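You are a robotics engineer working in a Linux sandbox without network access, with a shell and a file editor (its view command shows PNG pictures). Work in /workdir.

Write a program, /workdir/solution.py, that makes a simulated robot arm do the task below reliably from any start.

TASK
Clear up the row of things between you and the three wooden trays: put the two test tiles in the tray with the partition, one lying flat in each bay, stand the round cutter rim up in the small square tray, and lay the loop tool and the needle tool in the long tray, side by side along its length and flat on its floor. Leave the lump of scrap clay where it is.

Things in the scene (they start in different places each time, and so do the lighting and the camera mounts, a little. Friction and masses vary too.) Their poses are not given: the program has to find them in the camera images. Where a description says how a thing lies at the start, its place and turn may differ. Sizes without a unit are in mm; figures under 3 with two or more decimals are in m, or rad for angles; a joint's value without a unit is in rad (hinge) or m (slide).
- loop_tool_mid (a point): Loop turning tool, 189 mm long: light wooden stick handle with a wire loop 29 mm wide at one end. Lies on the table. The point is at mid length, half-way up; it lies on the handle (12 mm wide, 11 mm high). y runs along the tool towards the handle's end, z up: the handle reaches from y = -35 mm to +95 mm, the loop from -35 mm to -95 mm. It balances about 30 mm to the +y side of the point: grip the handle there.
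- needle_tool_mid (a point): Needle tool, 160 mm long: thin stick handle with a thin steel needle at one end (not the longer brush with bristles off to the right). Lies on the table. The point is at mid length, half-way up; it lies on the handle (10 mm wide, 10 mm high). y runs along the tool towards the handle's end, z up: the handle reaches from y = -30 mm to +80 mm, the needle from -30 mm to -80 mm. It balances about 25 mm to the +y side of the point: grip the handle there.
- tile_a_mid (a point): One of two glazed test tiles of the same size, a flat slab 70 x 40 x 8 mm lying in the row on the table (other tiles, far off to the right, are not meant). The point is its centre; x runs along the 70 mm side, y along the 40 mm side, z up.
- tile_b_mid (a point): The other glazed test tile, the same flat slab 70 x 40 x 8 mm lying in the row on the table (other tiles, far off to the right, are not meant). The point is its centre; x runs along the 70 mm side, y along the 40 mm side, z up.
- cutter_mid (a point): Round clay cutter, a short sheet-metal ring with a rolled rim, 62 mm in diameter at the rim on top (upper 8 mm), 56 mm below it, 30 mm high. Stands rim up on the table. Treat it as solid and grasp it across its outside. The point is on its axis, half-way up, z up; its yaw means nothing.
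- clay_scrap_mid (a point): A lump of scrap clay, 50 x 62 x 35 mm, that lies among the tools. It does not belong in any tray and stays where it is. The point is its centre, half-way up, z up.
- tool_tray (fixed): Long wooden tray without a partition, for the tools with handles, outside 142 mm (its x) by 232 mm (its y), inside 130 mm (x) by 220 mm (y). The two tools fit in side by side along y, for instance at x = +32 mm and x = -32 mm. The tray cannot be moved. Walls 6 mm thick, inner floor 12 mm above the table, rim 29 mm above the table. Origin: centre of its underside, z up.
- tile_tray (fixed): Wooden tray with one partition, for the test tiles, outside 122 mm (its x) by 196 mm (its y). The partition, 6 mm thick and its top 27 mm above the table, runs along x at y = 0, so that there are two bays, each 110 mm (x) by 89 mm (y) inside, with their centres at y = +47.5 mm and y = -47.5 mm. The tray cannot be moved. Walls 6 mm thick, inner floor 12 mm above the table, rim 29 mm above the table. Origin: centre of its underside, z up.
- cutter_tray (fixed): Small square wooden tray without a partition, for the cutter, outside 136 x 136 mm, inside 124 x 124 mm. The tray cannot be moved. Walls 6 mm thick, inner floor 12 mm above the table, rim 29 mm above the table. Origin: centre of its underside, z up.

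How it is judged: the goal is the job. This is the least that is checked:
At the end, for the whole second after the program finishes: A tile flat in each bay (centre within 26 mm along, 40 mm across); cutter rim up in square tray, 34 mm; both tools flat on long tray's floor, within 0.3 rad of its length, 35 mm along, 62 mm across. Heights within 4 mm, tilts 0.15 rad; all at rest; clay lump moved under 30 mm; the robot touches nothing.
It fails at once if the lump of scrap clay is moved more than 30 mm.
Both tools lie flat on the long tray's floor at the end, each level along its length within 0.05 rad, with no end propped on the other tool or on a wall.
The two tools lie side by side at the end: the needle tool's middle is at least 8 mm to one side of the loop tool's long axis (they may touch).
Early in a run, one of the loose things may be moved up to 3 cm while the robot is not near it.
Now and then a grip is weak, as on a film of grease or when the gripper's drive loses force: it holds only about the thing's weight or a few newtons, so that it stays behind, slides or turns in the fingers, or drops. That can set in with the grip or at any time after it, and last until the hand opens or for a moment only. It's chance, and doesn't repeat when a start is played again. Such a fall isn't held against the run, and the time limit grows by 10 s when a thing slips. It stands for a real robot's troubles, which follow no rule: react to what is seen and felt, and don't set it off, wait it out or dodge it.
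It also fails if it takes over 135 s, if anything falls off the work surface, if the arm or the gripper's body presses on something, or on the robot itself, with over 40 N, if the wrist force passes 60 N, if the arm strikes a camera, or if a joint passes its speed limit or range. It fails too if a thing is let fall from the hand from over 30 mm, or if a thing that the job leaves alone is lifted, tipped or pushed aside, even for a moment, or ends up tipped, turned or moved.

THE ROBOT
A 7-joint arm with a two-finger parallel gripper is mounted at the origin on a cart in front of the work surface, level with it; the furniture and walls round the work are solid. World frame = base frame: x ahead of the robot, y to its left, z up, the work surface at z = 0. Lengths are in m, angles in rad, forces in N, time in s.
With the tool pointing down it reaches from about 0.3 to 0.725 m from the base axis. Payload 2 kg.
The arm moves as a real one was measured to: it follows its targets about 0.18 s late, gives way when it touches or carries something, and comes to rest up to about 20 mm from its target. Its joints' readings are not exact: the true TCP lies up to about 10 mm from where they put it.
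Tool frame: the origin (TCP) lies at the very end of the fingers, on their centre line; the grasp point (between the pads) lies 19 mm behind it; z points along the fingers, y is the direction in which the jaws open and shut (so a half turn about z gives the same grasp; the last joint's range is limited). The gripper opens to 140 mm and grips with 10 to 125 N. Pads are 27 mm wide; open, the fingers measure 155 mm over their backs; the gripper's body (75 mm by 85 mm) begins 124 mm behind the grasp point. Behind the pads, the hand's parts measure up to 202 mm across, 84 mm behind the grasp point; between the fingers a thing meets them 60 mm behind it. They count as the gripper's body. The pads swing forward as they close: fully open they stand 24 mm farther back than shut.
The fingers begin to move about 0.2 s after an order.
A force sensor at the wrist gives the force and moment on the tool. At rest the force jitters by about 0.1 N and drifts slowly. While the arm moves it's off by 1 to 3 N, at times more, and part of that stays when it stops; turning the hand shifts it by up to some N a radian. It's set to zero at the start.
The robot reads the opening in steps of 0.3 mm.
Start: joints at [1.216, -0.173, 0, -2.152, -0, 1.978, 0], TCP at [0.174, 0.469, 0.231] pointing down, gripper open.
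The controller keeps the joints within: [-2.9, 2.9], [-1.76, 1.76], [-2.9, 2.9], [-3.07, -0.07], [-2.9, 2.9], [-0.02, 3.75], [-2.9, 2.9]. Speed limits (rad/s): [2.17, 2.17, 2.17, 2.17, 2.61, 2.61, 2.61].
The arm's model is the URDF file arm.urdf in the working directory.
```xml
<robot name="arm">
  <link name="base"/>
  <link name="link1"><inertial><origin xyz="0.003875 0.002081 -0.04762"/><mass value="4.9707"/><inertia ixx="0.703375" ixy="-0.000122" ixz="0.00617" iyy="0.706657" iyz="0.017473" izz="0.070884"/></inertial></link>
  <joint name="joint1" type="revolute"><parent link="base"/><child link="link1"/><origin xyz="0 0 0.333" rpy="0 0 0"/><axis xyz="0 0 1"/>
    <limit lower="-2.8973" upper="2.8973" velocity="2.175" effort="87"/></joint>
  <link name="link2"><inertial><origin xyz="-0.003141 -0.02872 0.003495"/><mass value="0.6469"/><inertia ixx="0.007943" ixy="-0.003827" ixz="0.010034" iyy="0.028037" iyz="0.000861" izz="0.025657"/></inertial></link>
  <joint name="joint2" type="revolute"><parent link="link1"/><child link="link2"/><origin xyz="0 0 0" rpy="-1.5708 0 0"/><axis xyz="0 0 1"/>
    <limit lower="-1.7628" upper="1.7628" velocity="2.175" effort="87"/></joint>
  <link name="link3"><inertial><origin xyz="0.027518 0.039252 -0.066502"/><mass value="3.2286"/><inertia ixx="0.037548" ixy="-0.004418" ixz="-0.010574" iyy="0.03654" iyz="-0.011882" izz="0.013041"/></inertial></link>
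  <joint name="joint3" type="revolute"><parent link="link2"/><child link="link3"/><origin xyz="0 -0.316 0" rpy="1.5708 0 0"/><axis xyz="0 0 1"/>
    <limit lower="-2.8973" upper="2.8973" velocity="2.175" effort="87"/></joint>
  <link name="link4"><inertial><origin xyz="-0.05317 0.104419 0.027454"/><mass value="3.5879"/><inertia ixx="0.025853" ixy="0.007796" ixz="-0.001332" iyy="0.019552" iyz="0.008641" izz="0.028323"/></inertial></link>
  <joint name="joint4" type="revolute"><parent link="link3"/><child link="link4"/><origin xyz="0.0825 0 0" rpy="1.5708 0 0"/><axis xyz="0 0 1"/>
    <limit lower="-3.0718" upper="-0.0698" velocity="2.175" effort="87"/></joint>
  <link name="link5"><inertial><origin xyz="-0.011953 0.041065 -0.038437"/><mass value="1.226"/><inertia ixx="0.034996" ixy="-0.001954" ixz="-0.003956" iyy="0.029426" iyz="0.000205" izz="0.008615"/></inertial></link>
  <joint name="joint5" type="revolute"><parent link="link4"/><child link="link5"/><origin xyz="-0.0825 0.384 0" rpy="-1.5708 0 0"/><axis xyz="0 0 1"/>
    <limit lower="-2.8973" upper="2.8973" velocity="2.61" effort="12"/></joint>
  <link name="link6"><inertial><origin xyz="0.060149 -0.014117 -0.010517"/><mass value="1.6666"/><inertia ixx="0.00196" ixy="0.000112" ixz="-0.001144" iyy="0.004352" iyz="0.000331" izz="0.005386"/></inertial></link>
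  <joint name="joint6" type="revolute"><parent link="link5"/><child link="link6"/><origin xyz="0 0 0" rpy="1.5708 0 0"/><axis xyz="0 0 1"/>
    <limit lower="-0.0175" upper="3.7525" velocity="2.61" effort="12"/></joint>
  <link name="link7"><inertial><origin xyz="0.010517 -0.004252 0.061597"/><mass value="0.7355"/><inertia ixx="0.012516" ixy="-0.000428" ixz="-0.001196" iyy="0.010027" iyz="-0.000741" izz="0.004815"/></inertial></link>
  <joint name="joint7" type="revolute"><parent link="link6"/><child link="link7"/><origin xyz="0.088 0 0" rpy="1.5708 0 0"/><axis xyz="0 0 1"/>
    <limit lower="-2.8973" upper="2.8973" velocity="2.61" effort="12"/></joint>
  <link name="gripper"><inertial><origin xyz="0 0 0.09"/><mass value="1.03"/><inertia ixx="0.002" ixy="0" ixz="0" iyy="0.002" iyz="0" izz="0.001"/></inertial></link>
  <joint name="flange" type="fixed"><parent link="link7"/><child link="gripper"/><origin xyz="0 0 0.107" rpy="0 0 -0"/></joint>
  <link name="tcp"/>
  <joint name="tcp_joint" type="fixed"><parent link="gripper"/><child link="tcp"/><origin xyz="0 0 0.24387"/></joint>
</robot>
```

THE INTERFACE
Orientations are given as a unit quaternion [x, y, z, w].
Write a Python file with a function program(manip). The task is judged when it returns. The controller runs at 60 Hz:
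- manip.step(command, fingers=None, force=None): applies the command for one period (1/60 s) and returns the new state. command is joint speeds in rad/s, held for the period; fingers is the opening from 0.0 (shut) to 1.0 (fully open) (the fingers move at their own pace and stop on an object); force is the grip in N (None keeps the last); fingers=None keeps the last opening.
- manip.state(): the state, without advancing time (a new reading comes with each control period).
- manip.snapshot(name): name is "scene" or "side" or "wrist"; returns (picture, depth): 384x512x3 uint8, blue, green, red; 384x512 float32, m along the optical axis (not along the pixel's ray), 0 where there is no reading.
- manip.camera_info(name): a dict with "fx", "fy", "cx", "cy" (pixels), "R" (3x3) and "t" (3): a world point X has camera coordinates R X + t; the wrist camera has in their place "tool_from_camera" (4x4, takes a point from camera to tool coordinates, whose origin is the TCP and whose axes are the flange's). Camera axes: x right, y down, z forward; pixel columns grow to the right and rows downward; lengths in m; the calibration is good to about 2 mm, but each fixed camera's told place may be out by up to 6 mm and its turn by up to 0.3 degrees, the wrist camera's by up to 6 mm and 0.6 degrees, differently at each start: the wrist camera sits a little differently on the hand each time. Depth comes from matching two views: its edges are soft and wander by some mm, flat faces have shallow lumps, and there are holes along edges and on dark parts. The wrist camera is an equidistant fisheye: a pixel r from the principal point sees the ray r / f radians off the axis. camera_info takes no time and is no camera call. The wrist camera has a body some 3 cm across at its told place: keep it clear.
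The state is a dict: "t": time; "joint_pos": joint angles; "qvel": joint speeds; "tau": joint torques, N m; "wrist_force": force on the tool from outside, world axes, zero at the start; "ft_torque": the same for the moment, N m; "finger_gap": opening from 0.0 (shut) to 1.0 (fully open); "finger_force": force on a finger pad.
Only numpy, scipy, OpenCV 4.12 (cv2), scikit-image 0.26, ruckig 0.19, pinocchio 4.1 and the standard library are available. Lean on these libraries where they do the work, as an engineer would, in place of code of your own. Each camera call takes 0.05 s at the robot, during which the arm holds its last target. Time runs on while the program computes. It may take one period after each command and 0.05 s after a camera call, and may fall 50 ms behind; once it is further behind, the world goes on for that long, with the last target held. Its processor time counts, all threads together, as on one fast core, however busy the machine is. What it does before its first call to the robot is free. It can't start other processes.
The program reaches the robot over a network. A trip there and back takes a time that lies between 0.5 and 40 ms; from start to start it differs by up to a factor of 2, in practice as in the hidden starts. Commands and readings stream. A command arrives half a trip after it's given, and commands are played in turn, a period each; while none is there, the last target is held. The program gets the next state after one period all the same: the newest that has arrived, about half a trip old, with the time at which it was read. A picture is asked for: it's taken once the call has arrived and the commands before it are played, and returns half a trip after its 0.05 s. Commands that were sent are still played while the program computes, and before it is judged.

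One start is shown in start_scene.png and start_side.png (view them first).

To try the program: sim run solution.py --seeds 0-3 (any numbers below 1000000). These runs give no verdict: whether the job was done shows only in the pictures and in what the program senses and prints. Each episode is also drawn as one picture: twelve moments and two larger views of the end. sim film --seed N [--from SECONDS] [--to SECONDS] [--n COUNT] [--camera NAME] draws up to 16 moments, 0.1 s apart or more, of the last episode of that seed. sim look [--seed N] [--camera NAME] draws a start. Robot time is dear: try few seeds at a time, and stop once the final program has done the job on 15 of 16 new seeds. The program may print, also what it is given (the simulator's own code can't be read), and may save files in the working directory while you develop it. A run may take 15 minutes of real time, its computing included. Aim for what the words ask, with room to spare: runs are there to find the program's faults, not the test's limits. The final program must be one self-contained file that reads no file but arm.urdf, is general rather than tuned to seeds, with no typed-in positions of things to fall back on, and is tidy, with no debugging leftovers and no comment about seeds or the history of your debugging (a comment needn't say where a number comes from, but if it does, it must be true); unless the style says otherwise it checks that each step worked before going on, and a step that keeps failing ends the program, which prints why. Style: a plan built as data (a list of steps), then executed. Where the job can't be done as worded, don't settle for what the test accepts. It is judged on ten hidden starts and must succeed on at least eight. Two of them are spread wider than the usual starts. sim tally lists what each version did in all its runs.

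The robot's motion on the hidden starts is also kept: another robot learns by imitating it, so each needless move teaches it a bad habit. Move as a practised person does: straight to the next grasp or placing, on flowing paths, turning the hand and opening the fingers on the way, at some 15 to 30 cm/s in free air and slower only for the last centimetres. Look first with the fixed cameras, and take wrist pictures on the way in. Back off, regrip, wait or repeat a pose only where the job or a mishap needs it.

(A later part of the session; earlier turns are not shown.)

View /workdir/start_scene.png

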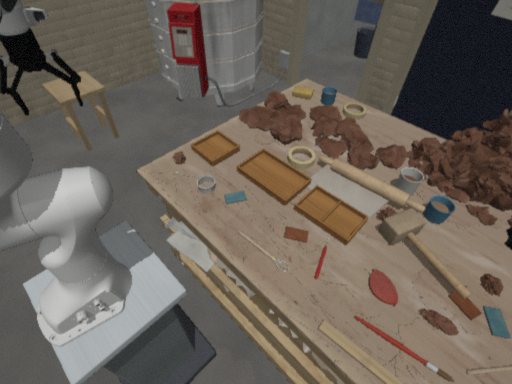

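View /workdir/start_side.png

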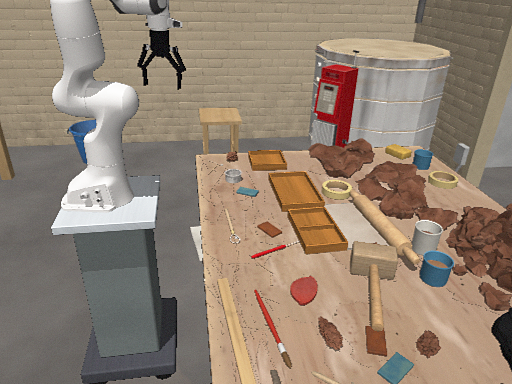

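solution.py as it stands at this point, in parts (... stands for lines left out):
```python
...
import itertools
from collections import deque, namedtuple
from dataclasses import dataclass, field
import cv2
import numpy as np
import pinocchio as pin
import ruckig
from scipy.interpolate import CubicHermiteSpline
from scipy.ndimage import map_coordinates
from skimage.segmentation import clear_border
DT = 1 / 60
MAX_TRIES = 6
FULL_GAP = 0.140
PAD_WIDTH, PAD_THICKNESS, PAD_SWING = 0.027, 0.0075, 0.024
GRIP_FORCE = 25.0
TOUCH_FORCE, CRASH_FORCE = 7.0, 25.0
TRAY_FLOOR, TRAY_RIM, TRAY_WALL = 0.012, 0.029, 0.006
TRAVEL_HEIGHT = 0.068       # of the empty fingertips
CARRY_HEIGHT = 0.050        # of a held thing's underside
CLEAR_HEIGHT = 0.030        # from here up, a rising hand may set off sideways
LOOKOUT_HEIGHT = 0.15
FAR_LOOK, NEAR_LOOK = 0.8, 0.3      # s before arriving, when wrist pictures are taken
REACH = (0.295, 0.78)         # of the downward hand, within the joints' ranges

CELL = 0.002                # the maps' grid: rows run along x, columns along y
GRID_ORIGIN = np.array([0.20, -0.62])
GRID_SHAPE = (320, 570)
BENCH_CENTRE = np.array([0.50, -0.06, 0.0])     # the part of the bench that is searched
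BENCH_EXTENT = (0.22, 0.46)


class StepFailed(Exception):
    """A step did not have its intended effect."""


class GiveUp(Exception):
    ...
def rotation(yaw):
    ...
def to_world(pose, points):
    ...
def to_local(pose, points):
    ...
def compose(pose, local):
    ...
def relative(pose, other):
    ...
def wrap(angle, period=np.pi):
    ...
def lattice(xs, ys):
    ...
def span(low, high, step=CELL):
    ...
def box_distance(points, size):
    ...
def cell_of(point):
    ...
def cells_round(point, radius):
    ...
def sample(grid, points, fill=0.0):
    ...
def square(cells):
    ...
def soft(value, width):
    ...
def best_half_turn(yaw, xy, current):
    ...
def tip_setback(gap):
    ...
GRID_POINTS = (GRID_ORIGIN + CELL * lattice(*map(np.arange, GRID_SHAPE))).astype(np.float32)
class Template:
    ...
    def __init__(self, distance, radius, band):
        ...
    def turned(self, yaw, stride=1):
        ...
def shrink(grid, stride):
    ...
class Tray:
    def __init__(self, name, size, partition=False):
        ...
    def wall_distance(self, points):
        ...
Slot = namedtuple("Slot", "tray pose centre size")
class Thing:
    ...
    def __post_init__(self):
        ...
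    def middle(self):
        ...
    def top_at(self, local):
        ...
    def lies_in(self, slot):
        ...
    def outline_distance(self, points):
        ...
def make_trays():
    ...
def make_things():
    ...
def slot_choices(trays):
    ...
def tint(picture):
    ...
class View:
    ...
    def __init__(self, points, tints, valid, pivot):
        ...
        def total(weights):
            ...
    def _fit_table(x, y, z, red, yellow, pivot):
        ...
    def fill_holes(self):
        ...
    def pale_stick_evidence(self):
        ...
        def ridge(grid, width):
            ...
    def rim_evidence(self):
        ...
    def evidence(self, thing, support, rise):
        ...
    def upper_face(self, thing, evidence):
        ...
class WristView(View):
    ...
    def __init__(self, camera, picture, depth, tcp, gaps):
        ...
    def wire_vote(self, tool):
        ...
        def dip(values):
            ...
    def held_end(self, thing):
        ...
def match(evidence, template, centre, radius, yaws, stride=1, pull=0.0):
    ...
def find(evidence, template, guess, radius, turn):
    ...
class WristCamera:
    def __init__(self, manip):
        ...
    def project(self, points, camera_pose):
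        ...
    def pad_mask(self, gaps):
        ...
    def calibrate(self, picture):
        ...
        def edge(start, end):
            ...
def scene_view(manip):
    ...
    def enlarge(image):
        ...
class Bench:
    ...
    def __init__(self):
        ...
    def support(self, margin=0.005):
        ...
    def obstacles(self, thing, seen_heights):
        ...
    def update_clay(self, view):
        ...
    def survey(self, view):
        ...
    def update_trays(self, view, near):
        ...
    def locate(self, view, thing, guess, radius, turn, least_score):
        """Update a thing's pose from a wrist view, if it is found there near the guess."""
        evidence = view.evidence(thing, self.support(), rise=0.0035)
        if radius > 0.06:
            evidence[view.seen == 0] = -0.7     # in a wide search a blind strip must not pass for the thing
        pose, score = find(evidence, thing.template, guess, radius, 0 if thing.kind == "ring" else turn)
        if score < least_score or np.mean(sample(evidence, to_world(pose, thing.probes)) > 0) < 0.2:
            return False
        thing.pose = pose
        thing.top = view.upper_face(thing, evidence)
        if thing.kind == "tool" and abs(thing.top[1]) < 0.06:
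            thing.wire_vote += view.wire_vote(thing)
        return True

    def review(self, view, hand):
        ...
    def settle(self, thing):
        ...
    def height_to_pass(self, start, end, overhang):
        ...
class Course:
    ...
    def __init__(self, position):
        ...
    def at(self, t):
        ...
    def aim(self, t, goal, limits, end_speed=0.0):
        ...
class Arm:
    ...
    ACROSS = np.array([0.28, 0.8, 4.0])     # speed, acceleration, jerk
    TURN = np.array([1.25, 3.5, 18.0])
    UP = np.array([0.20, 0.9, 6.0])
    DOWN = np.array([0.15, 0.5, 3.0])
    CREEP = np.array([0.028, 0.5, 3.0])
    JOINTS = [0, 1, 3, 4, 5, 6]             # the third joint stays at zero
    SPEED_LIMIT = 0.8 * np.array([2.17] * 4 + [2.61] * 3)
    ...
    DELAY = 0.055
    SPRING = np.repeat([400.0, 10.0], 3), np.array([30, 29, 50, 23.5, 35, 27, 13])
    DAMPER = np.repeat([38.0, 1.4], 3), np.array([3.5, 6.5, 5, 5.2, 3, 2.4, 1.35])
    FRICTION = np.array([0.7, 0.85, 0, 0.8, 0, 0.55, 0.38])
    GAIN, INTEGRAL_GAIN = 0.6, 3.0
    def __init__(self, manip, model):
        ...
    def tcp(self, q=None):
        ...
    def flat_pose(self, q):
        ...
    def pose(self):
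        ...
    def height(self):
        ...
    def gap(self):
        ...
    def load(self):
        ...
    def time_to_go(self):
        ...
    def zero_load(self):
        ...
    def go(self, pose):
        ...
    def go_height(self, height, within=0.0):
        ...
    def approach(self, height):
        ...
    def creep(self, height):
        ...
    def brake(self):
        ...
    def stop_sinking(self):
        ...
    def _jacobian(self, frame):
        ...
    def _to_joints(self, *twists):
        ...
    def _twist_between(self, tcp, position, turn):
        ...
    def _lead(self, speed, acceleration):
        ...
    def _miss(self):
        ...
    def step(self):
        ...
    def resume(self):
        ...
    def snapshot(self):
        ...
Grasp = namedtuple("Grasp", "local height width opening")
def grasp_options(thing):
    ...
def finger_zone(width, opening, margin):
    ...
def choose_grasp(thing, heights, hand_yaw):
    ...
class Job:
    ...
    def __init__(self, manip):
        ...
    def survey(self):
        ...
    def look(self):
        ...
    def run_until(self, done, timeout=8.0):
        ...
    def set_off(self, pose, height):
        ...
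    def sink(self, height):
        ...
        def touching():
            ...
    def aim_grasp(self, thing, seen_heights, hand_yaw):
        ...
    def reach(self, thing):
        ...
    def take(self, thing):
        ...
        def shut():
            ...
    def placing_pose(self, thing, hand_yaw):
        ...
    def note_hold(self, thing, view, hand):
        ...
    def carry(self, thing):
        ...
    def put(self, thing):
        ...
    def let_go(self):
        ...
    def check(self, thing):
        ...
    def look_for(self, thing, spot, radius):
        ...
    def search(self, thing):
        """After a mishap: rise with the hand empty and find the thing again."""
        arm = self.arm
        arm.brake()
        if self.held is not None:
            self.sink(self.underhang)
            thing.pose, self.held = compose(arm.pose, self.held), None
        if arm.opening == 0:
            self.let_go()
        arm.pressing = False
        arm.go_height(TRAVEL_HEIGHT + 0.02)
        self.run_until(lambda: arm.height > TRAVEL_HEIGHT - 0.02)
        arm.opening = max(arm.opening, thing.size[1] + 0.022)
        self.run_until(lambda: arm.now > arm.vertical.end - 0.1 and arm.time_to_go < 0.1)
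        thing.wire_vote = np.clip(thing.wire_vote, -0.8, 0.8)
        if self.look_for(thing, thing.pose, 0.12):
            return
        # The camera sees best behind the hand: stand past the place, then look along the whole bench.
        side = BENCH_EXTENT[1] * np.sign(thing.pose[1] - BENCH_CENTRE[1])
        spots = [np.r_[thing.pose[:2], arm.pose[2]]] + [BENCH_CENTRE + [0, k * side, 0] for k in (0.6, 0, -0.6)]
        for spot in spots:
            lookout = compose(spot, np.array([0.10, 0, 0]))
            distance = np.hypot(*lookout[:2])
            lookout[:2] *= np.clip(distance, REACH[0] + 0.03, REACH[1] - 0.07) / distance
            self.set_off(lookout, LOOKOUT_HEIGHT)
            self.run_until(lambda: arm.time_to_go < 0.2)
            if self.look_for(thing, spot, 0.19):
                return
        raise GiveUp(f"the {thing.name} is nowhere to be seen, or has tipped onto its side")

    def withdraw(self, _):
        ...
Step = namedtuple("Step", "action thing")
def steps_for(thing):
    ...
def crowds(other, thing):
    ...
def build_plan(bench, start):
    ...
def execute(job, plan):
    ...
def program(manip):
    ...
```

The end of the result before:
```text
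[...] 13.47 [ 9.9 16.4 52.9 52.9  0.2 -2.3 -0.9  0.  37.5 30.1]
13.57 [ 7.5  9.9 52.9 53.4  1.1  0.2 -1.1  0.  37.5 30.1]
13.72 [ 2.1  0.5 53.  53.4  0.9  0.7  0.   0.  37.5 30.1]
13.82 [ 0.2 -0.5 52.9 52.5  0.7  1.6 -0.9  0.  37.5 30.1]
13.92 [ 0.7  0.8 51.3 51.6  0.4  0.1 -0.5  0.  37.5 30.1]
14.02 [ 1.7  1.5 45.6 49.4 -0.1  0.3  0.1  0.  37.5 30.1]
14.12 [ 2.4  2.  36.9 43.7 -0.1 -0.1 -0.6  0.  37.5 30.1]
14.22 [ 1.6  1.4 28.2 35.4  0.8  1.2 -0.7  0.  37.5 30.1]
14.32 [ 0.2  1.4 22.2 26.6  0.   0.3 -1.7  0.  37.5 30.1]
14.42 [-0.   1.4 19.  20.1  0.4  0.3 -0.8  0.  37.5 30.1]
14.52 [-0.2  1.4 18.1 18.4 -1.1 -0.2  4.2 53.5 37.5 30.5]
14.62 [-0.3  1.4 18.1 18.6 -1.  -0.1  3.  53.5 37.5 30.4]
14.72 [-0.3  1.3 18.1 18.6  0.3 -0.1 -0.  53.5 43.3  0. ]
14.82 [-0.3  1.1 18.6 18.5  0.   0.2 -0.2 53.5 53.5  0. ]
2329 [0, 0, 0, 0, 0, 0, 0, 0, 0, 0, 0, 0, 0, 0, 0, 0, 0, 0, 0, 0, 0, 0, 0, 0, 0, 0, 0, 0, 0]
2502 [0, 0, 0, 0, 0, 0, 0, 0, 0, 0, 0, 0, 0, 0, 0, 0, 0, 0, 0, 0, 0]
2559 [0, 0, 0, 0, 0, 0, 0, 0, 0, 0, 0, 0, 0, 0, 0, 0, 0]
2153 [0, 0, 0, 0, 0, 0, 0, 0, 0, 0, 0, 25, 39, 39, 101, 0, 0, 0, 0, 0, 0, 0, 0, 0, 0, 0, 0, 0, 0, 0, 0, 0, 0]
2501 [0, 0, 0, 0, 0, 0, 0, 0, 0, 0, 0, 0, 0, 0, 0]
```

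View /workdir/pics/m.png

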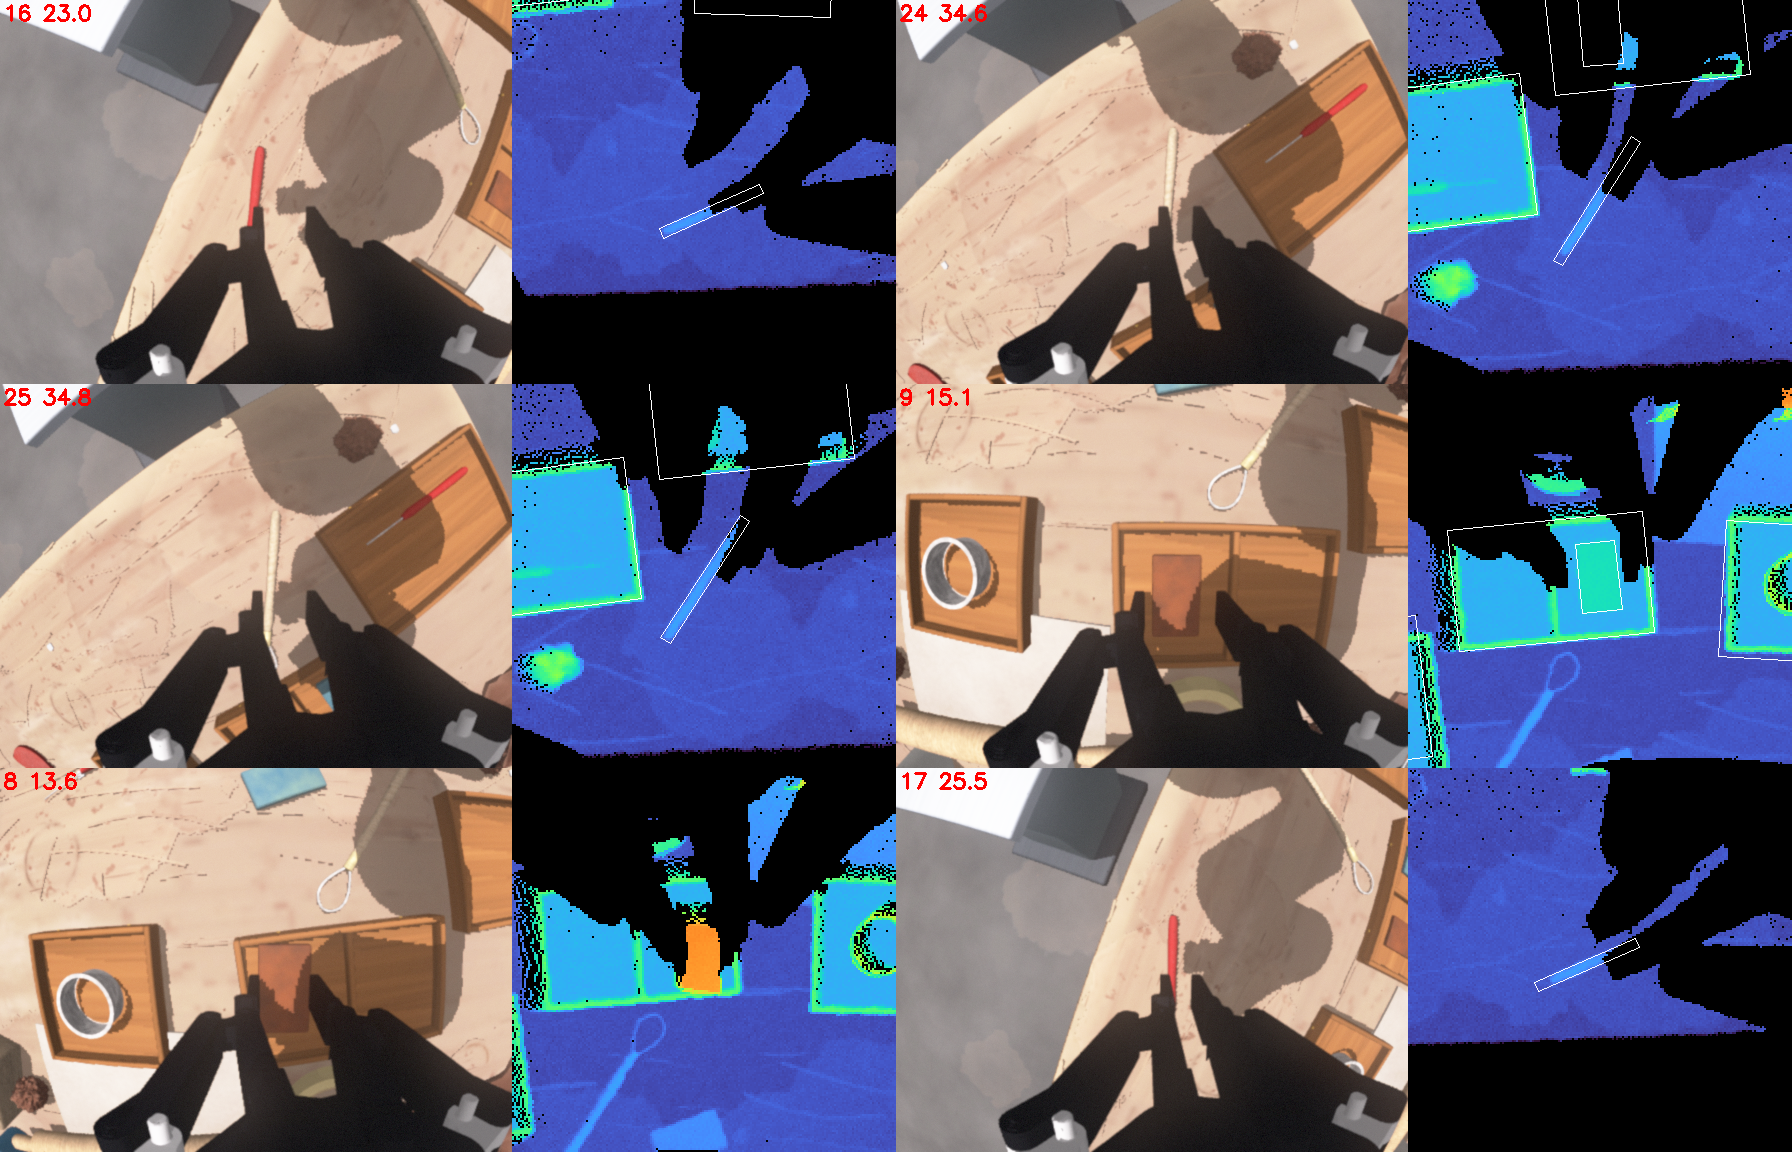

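```bash
cd /workdir; python - <<'E'
exec(open('ed.py').read())
rep("BENCH_EXTENT = (0.22, 0.46)","BENCH_EXTENT = (0.24, 0.45)")
rep("""        if score < least_score or np.mean(sample(evidence, to_world(pose, thing.probes)) > 0) < 0.2:
            return False
""","""        in_sight = np.mean(sample(evidence, to_world(pose, thing.probes)) > 0)
        if score < least_score or in_sight < 0.2 or np.any(abs(pose - BENCH_CENTRE)[:2] > BENCH_EXTENT):
            return False
""")
between("        side = BENCH_EXTENT[1] *","        for spot in spots:","""        side = BENCH_EXTENT[1] * np.sign(thing.pose[1] - BENCH_CENTRE[1])
        spots = [np.r_[thing.pose[:2], arm.pose[2]]]
        spots += [BENCH_CENTRE + [x, way * k * side, 0] for x, way in ((-0.06, 1), (0.10, -1)) for k in (0.6, 0, -0.6)]
""")
save()
E
cat solution.py; awk 'length>120{print FILENAME": "FNR}' solution.py
```

```text
"""Clear two tiles, a cutter and two tools from a potter's bench into their trays.

The scene camera gives a first map of the bench. From it a plan is built, a list
of steps, which is then executed. Wrist pictures taken on the way correct every
grasp and placing; a step that fails puts its thing's steps back into the plan.

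Lengths are in m. A flat pose is (x, y, yaw). A loose thing's own x axis runs
along its length, and a tool's pose is that of the middle of its handle.
"""
import itertools
from collections import deque, namedtuple
from dataclasses import dataclass, field

import cv2
import numpy as np
import pinocchio as pin
import ruckig
from scipy.interpolate import CubicHermiteSpline
from scipy.ndimage import map_coordinates
from skimage.segmentation import clear_border

DT = 1 / 60
MAX_TRIES = 6

FULL_GAP = 0.140
PAD_WIDTH, PAD_THICKNESS, PAD_SWING = 0.027, 0.0075, 0.024
GRIP_FORCE = 25.0
TOUCH_FORCE, CRASH_FORCE = 7.0, 25.0

TRAY_FLOOR, TRAY_RIM, TRAY_WALL = 0.012, 0.029, 0.006
TRAVEL_HEIGHT = 0.068       # of the empty fingertips
CARRY_HEIGHT = 0.050        # of a held thing's underside
CLEAR_HEIGHT = 0.030        # from here up, a rising hand may set off sideways
LOOKOUT_HEIGHT = 0.15
FAR_LOOK, NEAR_LOOK = 0.8, 0.3      # s before arriving, when wrist pictures are taken
REACH = (0.295, 0.78)         # of the downward hand, within the joints' ranges

CELL = 0.002                # the maps' grid: rows run along x, columns along y
GRID_ORIGIN = np.array([0.20, -0.62])
GRID_SHAPE = (320, 570)
BENCH_CENTRE = np.array([0.50, -0.06, 0.0])     # the part of the bench that is searched
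BENCH_EXTENT = (0.24, 0.45)


class StepFailed(Exception):
    """A step did not have its intended effect."""


class GiveUp(Exception):
    """The job cannot be finished."""


# ---------------------------------------------------------------- geometry

def rotation(yaw):
    return np.array([[np.cos(yaw), -np.sin(yaw)], [np.sin(yaw), np.cos(yaw)]])


def to_world(pose, points):
    return np.asarray(points) @ rotation(pose[2]).T + pose[:2]


def to_local(pose, points):
    return (np.asarray(points) - pose[:2]) @ rotation(pose[2])


def compose(pose, local):
    return np.r_[to_world(pose, local[:2]), pose[2] + local[2]]


def relative(pose, other):
    return np.r_[to_local(pose, other[:2]), other[2] - pose[2]]


def wrap(angle, period=np.pi):
    return (angle + period / 2) % period - period / 2


def lattice(xs, ys):
    return np.stack(np.meshgrid(xs, ys, indexing="ij"), -1)


def span(low, high, step=CELL):
    return np.linspace(low, high, int(round((high - low) / step)) + 1)


def box_distance(points, size):
    """Signed distance to a centred rectangle (square-cornered outside)."""
    return np.maximum(abs(points[..., 0]) - size[0] / 2, abs(points[..., 1]) - size[1] / 2)


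def cell_of(point):
    return np.rint((point[:2] - GRID_ORIGIN) / CELL).astype(int)


def cells_round(point, radius):
    row, col = cell_of(point)
    cells = int(radius / CELL)
    return np.s_[max(row - cells, 0):row + cells, max(col - cells, 0):col + cells]


def sample(grid, points, fill=0.0):
    index = np.moveaxis((points - GRID_ORIGIN) / CELL, -1, 0)
    return map_coordinates(grid, index, order=0, cval=fill)


def square(cells):
    return np.ones((cells, cells), np.uint8)


def soft(value, width):
    return np.clip(value / width, -1, 1)


def best_half_turn(yaw, xy, current):
    """Of the half turns of a grasp, the nearest that suits the last joint: (cost, hand yaw)."""
    bearing = np.arctan2(xy[1], xy[0])
    options = bearing + wrap(yaw - bearing) + np.pi * np.array([-1, 0, 1])
    turn, twist = abs(options - current), abs(options - bearing)
    limit = np.where(turn < 0.4, 2.62, 2.3)
    return min(zip(turn + 0.3 * twist + 10 * (twist > limit), options))


def tip_setback(gap):
    """How far the fingertips stand behind the TCP at an opening."""
    return PAD_SWING * (gap / FULL_GAP) ** 2.3


GRID_POINTS = (GRID_ORIGIN + CELL * lattice(*map(np.arange, GRID_SHAPE))).astype(np.float32)


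# ---------------------------------------------------------------- the things

class Template:
    """A shape seen from above: positive on it, negative on a band beside it."""

    def __init__(self, distance, radius, band):
        cells = 2 * int((radius + band) / CELL / 2 + 2)
        axis = CELL * np.arange(-cells, cells + 1)
        d = distance(lattice(axis, axis))
        inside = np.clip(0.5 - d / CELL, 0, 1)
        beside = np.clip(0.5 - (d - band) / CELL, 0, 1) - inside
        self.kernel = (inside / inside.sum() - beside / beside.sum()).astype(np.float32) / 2

    def turned(self, yaw, stride=1):
        size = len(self.kernel)
        warp = cv2.getRotationMatrix2D((size // 2, size // 2), float(np.degrees(yaw)), 1)
        return shrink(cv2.warpAffine(self.kernel, warp, (size, size)), stride) * stride ** 2


def shrink(grid, stride):
    return grid if stride == 1 else cv2.pyrDown(grid)


class Tray:
    def __init__(self, name, size, partition=False):
        self.name, self.size, self.partition = name, np.array(size), partition
        self.template = Template(lambda p: self.wall_distance(p) - 0.001, np.hypot(*size) / 2, 0.012)
        self.pose = None

    def wall_distance(self, points):
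        d = abs(box_distance(points, self.size - TRAY_WALL)) - TRAY_WALL / 2
        return np.minimum(d, box_distance(points, (self.size[0], TRAY_WALL))) if self.partition else d


# A place in a tray: the flat pose aimed at, and the box (centre, size) that a thing's middle must be in.
Slot = namedtuple("Slot", "tray pose centre size")


@dataclass(eq=False)
class Thing:
    name: str
    kind: str               # "tile", "tool" or "ring"
    size: tuple             # length, width, height (of a tool: its handle's, ferrule included)
    colour: object          # (red, yellow) tint against the table -> positive if it fits
    wire: tuple = (0, 0)    # length and width of a tool's wire end
    balance: float = 0.0    # how far from the handle's middle, away from the wire, it balances
    pale: bool = False      # much the colour of the table
    pose: np.ndarray = None
    top: np.ndarray = None  # its upper face: height at the middle, slopes along x and y
    wire_vote: float = 0.0  # positive when the wire is at the +x end
    slot: Slot = None
    done: bool = False      # seen lying in its slot
    failures: int = 0
    failed_grasps: list = field(default_factory=list)

    def __post_init__(self):
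        length, width, _ = self.size
        if self.kind == "ring":
            angles = np.linspace(0, 2 * np.pi, 24, endpoint=False)
            self.probes = 0.029 * np.c_[np.cos(angles), np.sin(angles)]
            self.template = Template(lambda p: abs(np.linalg.norm(p, axis=-1) - 0.029) - 0.004, 0.033, 0.010)
        else:
            across = [0] if self.kind == "tool" else [-0.013, 0, 0.013]
            self.probes = lattice(span(0.008 - length / 2, length / 2 - 0.008, 0.006), across).reshape(-1, 2)
            self.template = Template(lambda p: box_distance(p, self.size), np.hypot(length, width) / 2, 0.009)

    @property
    def middle(self):
        """The middle of the whole thing, wire included, in its own frame."""
        return np.array([np.sign(self.wire_vote) * self.wire[0] / 2, 0, 0])

    def top_at(self, local):
        return self.top[0] + np.asarray(local) @ self.top[1:]

    def lies_in(self, slot):
        pose = relative(slot.tray.pose, compose(self.pose, self.middle))
        flat = np.allclose(self.top, [TRAY_FLOOR + self.size[2], 0, 0])
        straight = self.kind != "tool" or abs(wrap(pose[2] - slot.pose[2])) < 0.2
        return bool(flat and straight and box_distance(pose[:2] - slot.centre, slot.size) < 0)

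    def outline_distance(self, points):
        local = to_local(self.pose, points)
        if self.kind == "ring":
            return np.linalg.norm(local, axis=-1) - self.size[0] / 2
        return box_distance(local, self.size)


def make_trays():
    return [Tray("tile tray", (0.122, 0.196), partition=True),
            Tray("tool tray", (0.142, 0.232)),
            Tray("cutter tray", (0.136, 0.136))]


def make_things():
    least = lambda *margins: np.minimum.reduce(margins)
    return [
        Thing("blue tile", "tile", (0.070, 0.040, 0.008), lambda r, y: -0.17 - r),
        Thing("brown tile", "tile", (0.070, 0.040, 0.008),
              lambda r, y: least(r - 0.13, y - 0.03, r - y - 0.02, 0.48 - r + y)),
        Thing("loop tool", "tool", (0.146, 0.011, 0.011),
              lambda r, y: least(0.17 - abs(r), y + 0.10, 0.25 - y), wire=(0.043, 0.029), balance=0.008, pale=True),
        Thing("needle tool", "tool", (0.110, 0.010, 0.010), lambda r, y: r - y - 0.33, wire=(0.050, 0.002)),
        Thing("cutter", "ring", (0.062, 0.062, 0.030), lambda r, y: least(-0.02 - y, r + 0.28, 0.12 - r)),
    ]


def slot_choices(trays):
    """Every way to share out the places, in the order of make_things()."""
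    tile_tray, tool_tray, cutter_tray = trays
    bays = [Slot(tile_tray, np.array([0, y, 0]), (0, y), (0.060, 0.044)) for y in (-0.0475, 0.0475)]
    lanes = [Slot(tool_tray, np.array([s * 0.030, 0, np.pi / 2]), (s * 0.033, 0), (0.048, 0.052)) for s in (-1, 1)]
    stand = Slot(cutter_tray, np.zeros(3), (0, 0), (0.040, 0.040))
    return [(*b, *l, stand) for b in itertools.permutations(bays) for l in itertools.permutations(lanes)]


# ---------------------------------------------------------------- seeing

def tint(picture):
    """Log red/green and green/blue ratios, which shadows leave nearly unchanged."""
    blue, green, red = cv2.split(cv2.log(picture.astype(np.float32) + 4))
    return red - green, green - blue


class View:
    """A picture turned into maps of height and tint, levelled on the table."""

    def __init__(self, points, tints, valid, pivot):
        red, yellow = (channel[valid] for channel in tints)
        x, y, z = (points[..., axis][valid] - np.float32(pivot[axis]) for axis in range(3))
        z += pivot[2]
        every = slice(None, None, max(1, len(z) // 4000))
        plane, table_tint = self._fit_table(*(v[every] for v in (x, y, z, red, yellow)), pivot)
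        self.table_z, self.table_tint = float(plane[0]), table_tint
        drop = z - np.float32(pivot[2])
        z = z - plane[0] - plane[1] * x - plane[2] * y
        row = np.rint((x + plane[1] * drop + (pivot[0] - GRID_ORIGIN[0])) / CELL).astype(np.int32)
        col = np.rint((y + plane[2] * drop + (pivot[1] - GRID_ORIGIN[1])) / CELL).astype(np.int32)
        keep = (row >= 0) & (row < GRID_SHAPE[0]) & (col >= 0) & (col < GRID_SHAPE[1]) & (z > -0.012) & (z < 0.16)
        cell = (row * GRID_SHAPE[1] + col)[keep]

        def total(weights):
            return np.bincount(cell, weights, np.prod(GRID_SHAPE)).reshape(GRID_SHAPE).astype(np.float32)

        count = total(None)
        self.seen = (count > 0).astype(np.float32)
        self.height, self.red, self.yellow = (
            total(v[keep]) / np.maximum(count, 1) for v in (z, red - table_tint[0], yellow - table_tint[1]))

    @staticmethod
    def _fit_table(x, y, z, red, yellow, pivot):
        near = (abs(z) < 0.03) & (np.hypot(x, y) < 0.42) & (yellow < 0.33) & (x + pivot[0] < 0.72)
        if near.sum() < 50:
            raise StepFailed("the table is not in view")
        table_tint = np.median(red[near]), np.median(yellow[near])
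        near &= (abs(red - table_tint[0]) < 0.08) & (abs(yellow - table_tint[1]) < 0.06)
        basis, z = np.c_[np.ones_like(x), x, y][near], z[near]
        inlier = np.ones(len(z), bool)
        for _ in range(6):
            plane = np.linalg.lstsq(basis[inlier], z[inlier], rcond=None)[0]
            miss = abs(basis @ plane - z)
            inlier = miss < 3 * np.median(miss[inlier]) + 0.0003
        return plane, table_tint

    def fill_holes(self):
        weight = cv2.GaussianBlur(self.seen, (0, 0), 1.2)
        self.height, self.red, self.yellow = (cv2.GaussianBlur(grid, (0, 0), 1.2) / np.maximum(weight, 1e-6)
                                              for grid in (self.height, self.red, self.yellow))
        self.seen = (weight > 0.05).astype(np.float32)
        return self

    def pale_stick_evidence(self):
        """From afar, bare wood shows on the table only as a faint ridge in both height and hue."""
        def ridge(grid, width):
            disc = cv2.getStructuringElement(cv2.MORPH_ELLIPSE, (width, width))
            return cv2.morphologyEx(grid, cv2.MORPH_TOPHAT, disc)

        raised, paler = ridge(self.height, 19) / 0.004, ridge(self.yellow - self.red, 11) / 0.025
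        return np.clip(2 * np.minimum(raised, 1) * np.minimum(paler, 1) - 1, -1, 1) * self.seen

    def rim_evidence(self):
        return np.minimum(soft(self.height - 0.018, 0.004), soft(self.yellow - 0.10, 0.05)) * self.seen

    def evidence(self, thing, support, rise):
        """+1 where a cell looks like the thing, -1 where it does not, 0 if unseen."""
        rise = 0.010 if thing.kind == "ring" else rise
        raised = soft(self.height - support - rise, 0.002)
        raised[(support == TRAY_RIM) & (raised < 0) & (self.height > TRAY_FLOOR + rise)] = 0
        return np.minimum(raised, soft(thing.colour(self.red, self.yellow), 0.05)) * self.seen

    def upper_face(self, thing, evidence):
        """A plane through the thing's top; the exact one if it lies flat on the table or in a tray."""
        peaks = np.where(evidence > 0, self.height, np.float32(0))
        if thing.kind != "tile":
            peaks = cv2.dilate(peaks, square(3))
        heights = sample(peaks, to_world(thing.pose, thing.probes))
        good = heights > 0
        if good.sum() < 3:
            return thing.top
        basis = np.c_[np.ones(len(heights)), thing.probes]
        flatness = np.array([[0, 0.02, 0], [0, 0, 0.02]])
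        for _ in range(2):
            face = np.linalg.lstsq(np.r_[basis[good], flatness], np.r_[heights[good], 0, 0], rcond=None)[0]
            miss = abs(basis @ face - heights)
            good &= miss < 3 * np.median(miss[good]) + 0.0005
        for floor in (0.0, TRAY_FLOOR):
            above = basis @ face - floor - thing.size[2]
            if thing.kind == "ring":        # its thin rim reads too low
                flat = -0.009 < above.mean() < 0.003 and np.ptp(above) < 0.012
            else:
                flat = abs(above).max() < 0.0035
            if flat:
                return np.array([floor + thing.size[2], 0, 0])
        return face


class WristView(View):
    """A wrist picture's maps, and its pixels for what is too thin or too near for the maps."""

    def __init__(self, camera, picture, depth, tcp, gaps):
        self.camera, self.depth, self.tcp = camera, depth, tcp
        self.world_from_camera = tcp @ camera.mount
        self.points = cv2.transform(camera.rays * depth[..., None], self.world_from_camera[:3].astype(np.float32))
        dark = cv2.cvtColor(picture, cv2.COLOR_BGR2GRAY) < 70
        links = np.where(depth > 0, depth < 0.18, dark).astype(np.uint8)
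< truncated lines 356-836 >
...or, around = (np.sort(sample(heights, to_world(hand, finger_zone(width, opening, margin))))[-6]
                             for margin in (0.002, 0.006))
            height = max(top - depth, floor - 0.0015, 0.001)
            shallow = max(0.0, height - (top - depth) - 0.001) / depth
            total = (cost + 0.4 * best_half_turn(hand[2], hand, hand_yaw)[0] + 100 * (0.011 - room)
                     + 8 * min(shallow, 2) + 1.0 * (around > height + 0.003) + 0.5 * repeats)
            ranked.append((total, Grasp(local, height, width, opening)))
    return min(ranked, key=lambda entry: entry[0])[1]


# ---------------------------------------------------------------- the steps

class Job:
    """The actions of which a plan is made. Each raises StepFailed if it did not work."""

    def __init__(self, manip):
        self.bench = Bench()
        model = pin.buildModelFromUrdf("arm.urdf")
        self.manip, self.camera, self.arm = manip, WristCamera(manip), Arm(manip, model)
        self.grasp = None       # the grasp being made or held
        self.carried = None     # the thing last taken
        self.held = None        # the held thing's flat pose in the hand's frame
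        self.underhang = 0.0    # how far the fingertips are above the held thing's underside

    def survey(self):
        self.camera.calibrate(self.manip.snapshot("wrist")[0])
        self.bench.survey(scene_view(self.manip))
        self.arm.resume()

    def look(self):
        gap = self.arm.gap
        picture, depth, q = self.arm.snapshot()
        view = WristView(self.camera, picture, depth, self.arm.tcp(q), (gap, self.arm.gap))
        hand = self.arm.flat_pose(q)
        self.arm.table_z = view.table_z
        self.bench.update_trays(view, hand)
        if self.held is None:
            self.bench.update_clay(view)
        return view, hand

    def run_until(self, done, timeout=8.0):
        arm = self.arm
        deadline = arm.now + timeout
        while not done() and arm.now < deadline:
            arm.step()
            if self.held is not None and arm.gap < self.grasp.width - max(0.006, 0.3 * self.grasp.width):
                self.carried.pose, self.held = compose(arm.pose, self.held), None
                raise StepFailed("it slipped out of the fingers")
            if np.linalg.norm(arm.load) > CRASH_FORCE and not arm.pressing and arm.vertical.goal[0] < arm.tcp()[2, 3] + 0.01:
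                arm.stop_sinking()
                raise StepFailed("the hand ran into something")

    def set_off(self, pose, height):
        """Rise clear of the things, then start across towards a pose."""
        arm = self.arm
        arm.pressing = False
        if arm.height < height:
            arm.go_height(height)
            self.run_until(lambda: arm.height > CLEAR_HEIGHT, 1.5)
        arm.go(pose)
        if arm.height >= height:
            arm.go_height(height, within=arm.time_to_go - 0.5)

    def sink(self, height):
        """Come down to a height, or until the hand meets something; returns how far it is above it.

        It returns for the last millimetres, which the arm covers before the fingers react to an order.
        """
        arm = self.arm
        self.run_until(lambda: arm.time_to_go < 0.35)
        arm.zero_load()

        def touching():
            return arm.load[2] > TOUCH_FORCE

        if arm.height > height + 0.02:
            arm.approach(height + 0.006)
            self.run_until(lambda: touching() or arm.now > arm.vertical.end - 1.01 * DT)
        arm.creep(height - 0.0007)      # friction stops the arm a little short
        self.run_until(lambda: touching() or arm.now > arm.vertical.end - 0.15)
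        self.run_until(lambda: touching() or (arm.height < height + 0.0028 and arm.time_to_go < 0
                                              and np.linalg.norm(arm.pose[:2] - arm.across.goal[:2]) < 0.003), 0.8)
        if touching():
            arm.stop_sinking()
        return arm.height - height

    def aim_grasp(self, thing, seen_heights, hand_yaw):
        self.grasp = choose_grasp(thing, self.bench.obstacles(thing, seen_heights), hand_yaw)
        hand = compose(thing.pose, self.grasp.local)
        return np.r_[hand[:2], best_half_turn(hand[2], hand, hand_yaw)[1]]

    def reach(self, thing):
        """Go to the thing, finding it in wrist pictures on the way in."""
        arm, bench = self.arm, self.bench
        seen_heights = np.full(GRID_SHAPE, np.nan, np.float32)
        goal = self.aim_grasp(thing, seen_heights, arm.pose[2])
        self.set_off(goal, max(TRAVEL_HEIGHT, bench.height_to_pass(arm.pose, goal, 0.04), thing.top[0] + 0.035))
        arm.opening = self.grasp.opening
        # The near look is repeated only if it sends the hand a long way further.
        for lead in [FAR_LOOK] * int(arm.time_to_go > FAR_LOOK + 0.1) + [NEAR_LOOK] * 3:
            self.run_until(lambda: arm.time_to_go < lead)
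            view, hand = self.look()
            seen_heights = np.where(view.seen > 0, view.height, seen_heights)
            if bench.locate(view, thing, thing.pose, 0.06, 0.6, 0.3 if lead == NEAR_LOOK else 0.45):
                goal = self.aim_grasp(thing, seen_heights, goal[2])
                arm.opening = self.grasp.opening
                arm.go(goal)
                if lead == NEAR_LOOK and np.linalg.norm(goal[:2] - hand[:2]) < 0.06:
                    return
            elif lead == NEAR_LOOK:
                break
        raise StepFailed("it is not where it was last seen")

    def take(self, thing):
        """Come down round the thing and close the fingers on it."""
        arm, grasp = self.arm, self.grasp
        thing.failed_grasps.append(grasp.local)     # until it has worked
        short = self.sink(grasp.height - tip_setback(grasp.width))
        if short > max(0.006, thing.size[2] / 3):
            raise StepFailed("the fingers landed on something")
        arm.opening = 0.0
        self.run_until(lambda: arm.gap < grasp.opening - 0.003, 0.6)
        gaps = []

        def shut():
            gaps.append(arm.gap)
            return len(gaps) > 5 and gaps[-6] - gaps[-1] < 0.0005

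        self.run_until(shut, 1.0)
        if not grasp.width - max(0.005, 0.2 * grasp.width) < arm.gap < grasp.width + 0.008:
            raise StepFailed(f"the fingers closed to {arm.gap * 1000:.0f} mm")
        thing.failed_grasps.clear()
        self.carried = thing
        self.held = relative(arm.pose, thing.pose) * [1, 0, 1]      # the fingers centre it and square it up
        self.held[2] -= wrap(self.held[2], np.pi / 2)
        underside = thing.top_at(grasp.local[:2]) - thing.size[2]
        self.underhang = max(arm.height + tip_setback(grasp.width) - underside, 0.001)

    def placing_pose(self, thing, hand_yaw):
        """The hand's flat pose that puts the held thing into its slot."""
        slot = compose(thing.slot.tray.pose, thing.slot.pose)
        middle = compose(self.held, thing.middle)
        if thing.kind == "ring":
            yaw = np.arctan2(slot[1], slot[0])
            yaw += np.clip(hand_yaw - yaw, -1.8, 1.8)
        else:
            _, yaw = best_half_turn(slot[2] - middle[2], slot, hand_yaw)
        return np.r_[slot[:2] - rotation(yaw) @ middle[:2], yaw]

    def note_hold(self, thing, view, hand):
        """Take account of a thing that has slid along the pads."""
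        if thing.kind == "ring":
            return
        end = view.held_end(thing)
        length = thing.size[0] if self.grasp.width == thing.size[1] else thing.size[1]
        if end is not None and 0.006 < abs(length / 2 - end - self.held[0]) < 0.045:
            self.held[0] = length / 2 - end
        if thing.kind == "tool" and end is not None:
            thing.pose = compose(hand, self.held)
            thing.top = np.array([view.tcp[2, 3] - view.table_z - self.underhang + thing.size[2], 0, 0])
            thing.wire_vote += view.wire_vote(thing)

    def carry(self, thing):
        """Lift the thing and take it over its slot, checking on the way how it sits in the hand."""
        arm = self.arm
        goal = self.placing_pose(thing, arm.pose[2])
        height = self.bench.height_to_pass(arm.pose, goal, thing.size[0] / 2 + thing.wire[0])
        self.set_off(goal, max(CARRY_HEIGHT, height, arm.height + 0.025) + self.underhang)
        for lead in [FAR_LOOK] * int(arm.time_to_go > FAR_LOOK + 0.3) + [NEAR_LOOK]:
            self.run_until(lambda: arm.time_to_go < lead)
            view, hand = self.look()
            self.note_hold(thing, view, hand)
            goal = self.placing_pose(thing, goal[2])
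            arm.go(goal)

    def put(self, thing):
        """Set the thing on the tray's floor and let go."""
        arm = self.arm
        short = self.sink(TRAY_FLOOR + self.underhang - tip_setback(self.grasp.width))
        if short > 0.022:
            raise StepFailed("something is in the way in the tray")
        thing.pose, self.held = compose(arm.pose, self.held), None
        self.let_go()

    def let_go(self):
        arm = self.arm
        arm.opening = min(arm.gap + 0.016, FULL_GAP)
        self.run_until(lambda: arm.gap > arm.opening - 0.010, 1.0)

    def check(self, thing):
        """On the way up, see that the thing lies as it should."""
        arm = self.arm
        arm.pressing = False
        arm.go_height(TRAVEL_HEIGHT + 0.01)
        self.run_until(lambda: arm.height > thing.size[2] + TRAY_FLOOR + 0.018, 1.5)
        view, hand = self.look()
        if thing.failures:
            self.bench.review(view, hand)
        if self.bench.locate(view, thing, thing.pose, 0.02, 0.2, 0.2):
            self.bench.settle(thing)
        if not thing.done:
            raise StepFailed("it does not lie properly in its tray")

    def look_for(self, thing, spot, radius):
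        view, hand = self.look()
        if not self.bench.locate(view, thing, np.r_[spot[:2], thing.pose[2]], radius, np.pi / 2, 0.45):
            return False
        self.bench.review(view, hand)
        self.bench.settle(thing)
        return True

    def search(self, thing):
        """After a mishap: rise with the hand empty and find the thing again."""
        arm = self.arm
        arm.brake()
        if self.held is not None:
            self.sink(self.underhang)
            thing.pose, self.held = compose(arm.pose, self.held), None
        if arm.opening == 0:
            self.let_go()
        arm.pressing = False
        arm.go_height(TRAVEL_HEIGHT + 0.02)
        self.run_until(lambda: arm.height > TRAVEL_HEIGHT - 0.02)
        arm.opening = max(arm.opening, thing.size[1] + 0.022)
        self.run_until(lambda: arm.now > arm.vertical.end - 0.1 and arm.time_to_go < 0.1)
        thing.wire_vote = np.clip(thing.wire_vote, -0.8, 0.8)
        if self.look_for(thing, thing.pose, 0.12):
            return
        # The camera sees best behind the hand: stand past the place, then look along the whole bench.
        side = BENCH_EXTENT[1] * np.sign(thing.pose[1] - BENCH_CENTRE[1])
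        spots = [np.r_[thing.pose[:2], arm.pose[2]]]
        spots += [BENCH_CENTRE + [x, way * k * side, 0] for x, way in ((-0.06, 1), (0.10, -1)) for k in (0.6, 0, -0.6)]
        for spot in spots:
            lookout = compose(spot, np.array([0.10, 0, 0]))
            distance = np.hypot(*lookout[:2])
            lookout[:2] *= np.clip(distance, REACH[0] + 0.03, REACH[1] - 0.07) / distance
            self.set_off(lookout, LOOKOUT_HEIGHT)
            self.run_until(lambda: arm.time_to_go < 0.2)
            if self.look_for(thing, spot, 0.19):
                return
        raise GiveUp(f"the {thing.name} is nowhere to be seen, or has tipped onto its side")

    def withdraw(self, _):
        arm = self.arm
        arm.go_height(LOOKOUT_HEIGHT - 0.04)
        self.run_until(lambda: arm.now > arm.vertical.end + 0.1)


# ---------------------------------------------------------------- the plan

Step = namedtuple("Step", "action thing")


def steps_for(thing):
    return [Step(action, thing) for action in (Job.reach, Job.take, Job.carry, Job.put, Job.check)]


def crowds(other, thing):
    """Whether one thing lies where the fingers would come down round another."""
    width = thing.size[1]
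    zone = to_world(thing.pose, finger_zone(width, width + 0.022, 0.006))
    return thing.kind != "ring" and other is not thing and other.outline_distance(zone).min() < 0


def build_plan(bench, start):
    """Give each thing a slot and order the things for the shortest way, crowded ones last."""
    things = bench.things
    count = len(things)
    crowded = np.array([[crowds(other, thing) for other in things] for thing in things])
    picks = np.array([thing.pose[:2] for thing in things])
    orders = np.array(list(itertools.permutations(range(count))))
    penalty = sum(0.3 * crowded[orders[:, i], orders[:, j]] for i, j in itertools.combinations(range(count), 2))
    first_way = np.linspace(start[:2], picks, 20)
    penalty += 5.0 * (np.linalg.norm(first_way, axis=2).min(0) < REACH[0])[orders[:, 0]]     # too near the base
    choices = []
    for slots in slot_choices(bench.trays):
        places = np.array([to_world(slot.tray.pose, slot.pose[:2]) for slot in slots])
        way = np.stack([picks[orders], places[orders]], 2).reshape(len(orders), -1, 2)
        cost = (np.linalg.norm(np.diff(way, axis=1), axis=2).sum(1)
                + np.linalg.norm(way[:, 0] - start[:2], axis=1) + penalty)
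        choices.append((cost.min(), orders[cost.argmin()], slots))
    _, order, slots = min(choices, key=lambda choice: choice[0])
    for thing, slot in zip(things, slots):
        thing.slot = slot
    return [step for index in order for step in steps_for(things[index])] + [Step(Job.withdraw, None)]


def execute(job, plan):
    """Run the steps in turn. After a failure the thing is looked for and its steps start afresh."""
    while plan:
        (action, thing), plan = plan[0], plan[1:]
        if thing is not None and thing.done:
            continue
        try:
            action(job, thing)
        except StepFailed as reason:
            if thing is None:
                raise
            print(f"{job.arm.now:.1f} s, {action.__name__} {thing.name}: {reason}")
            thing.failures += 1
            if thing.failures >= MAX_TRIES:
                raise GiveUp(f"the {thing.name} failed {MAX_TRIES} times, last because {reason}")
            plan = [Step(Job.search, thing)] + steps_for(thing) + [step for step in plan if step.thing is not thing]
        for other in job.bench.things:
            if not other.done and all(step.thing is not other for step in plan):
                plan[-1:-1] = steps_for(other)


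def program(manip):
    job = Job(manip)
    try:
        job.survey()
        execute(job, build_plan(job.bench, job.arm.pose))
        print("Done: everything was seen lying in its tray.")
    except (StepFailed, GiveUp) as reason:
        print(f"Stopped: {reason}")
solution.py: 494
solution.py: 884
```

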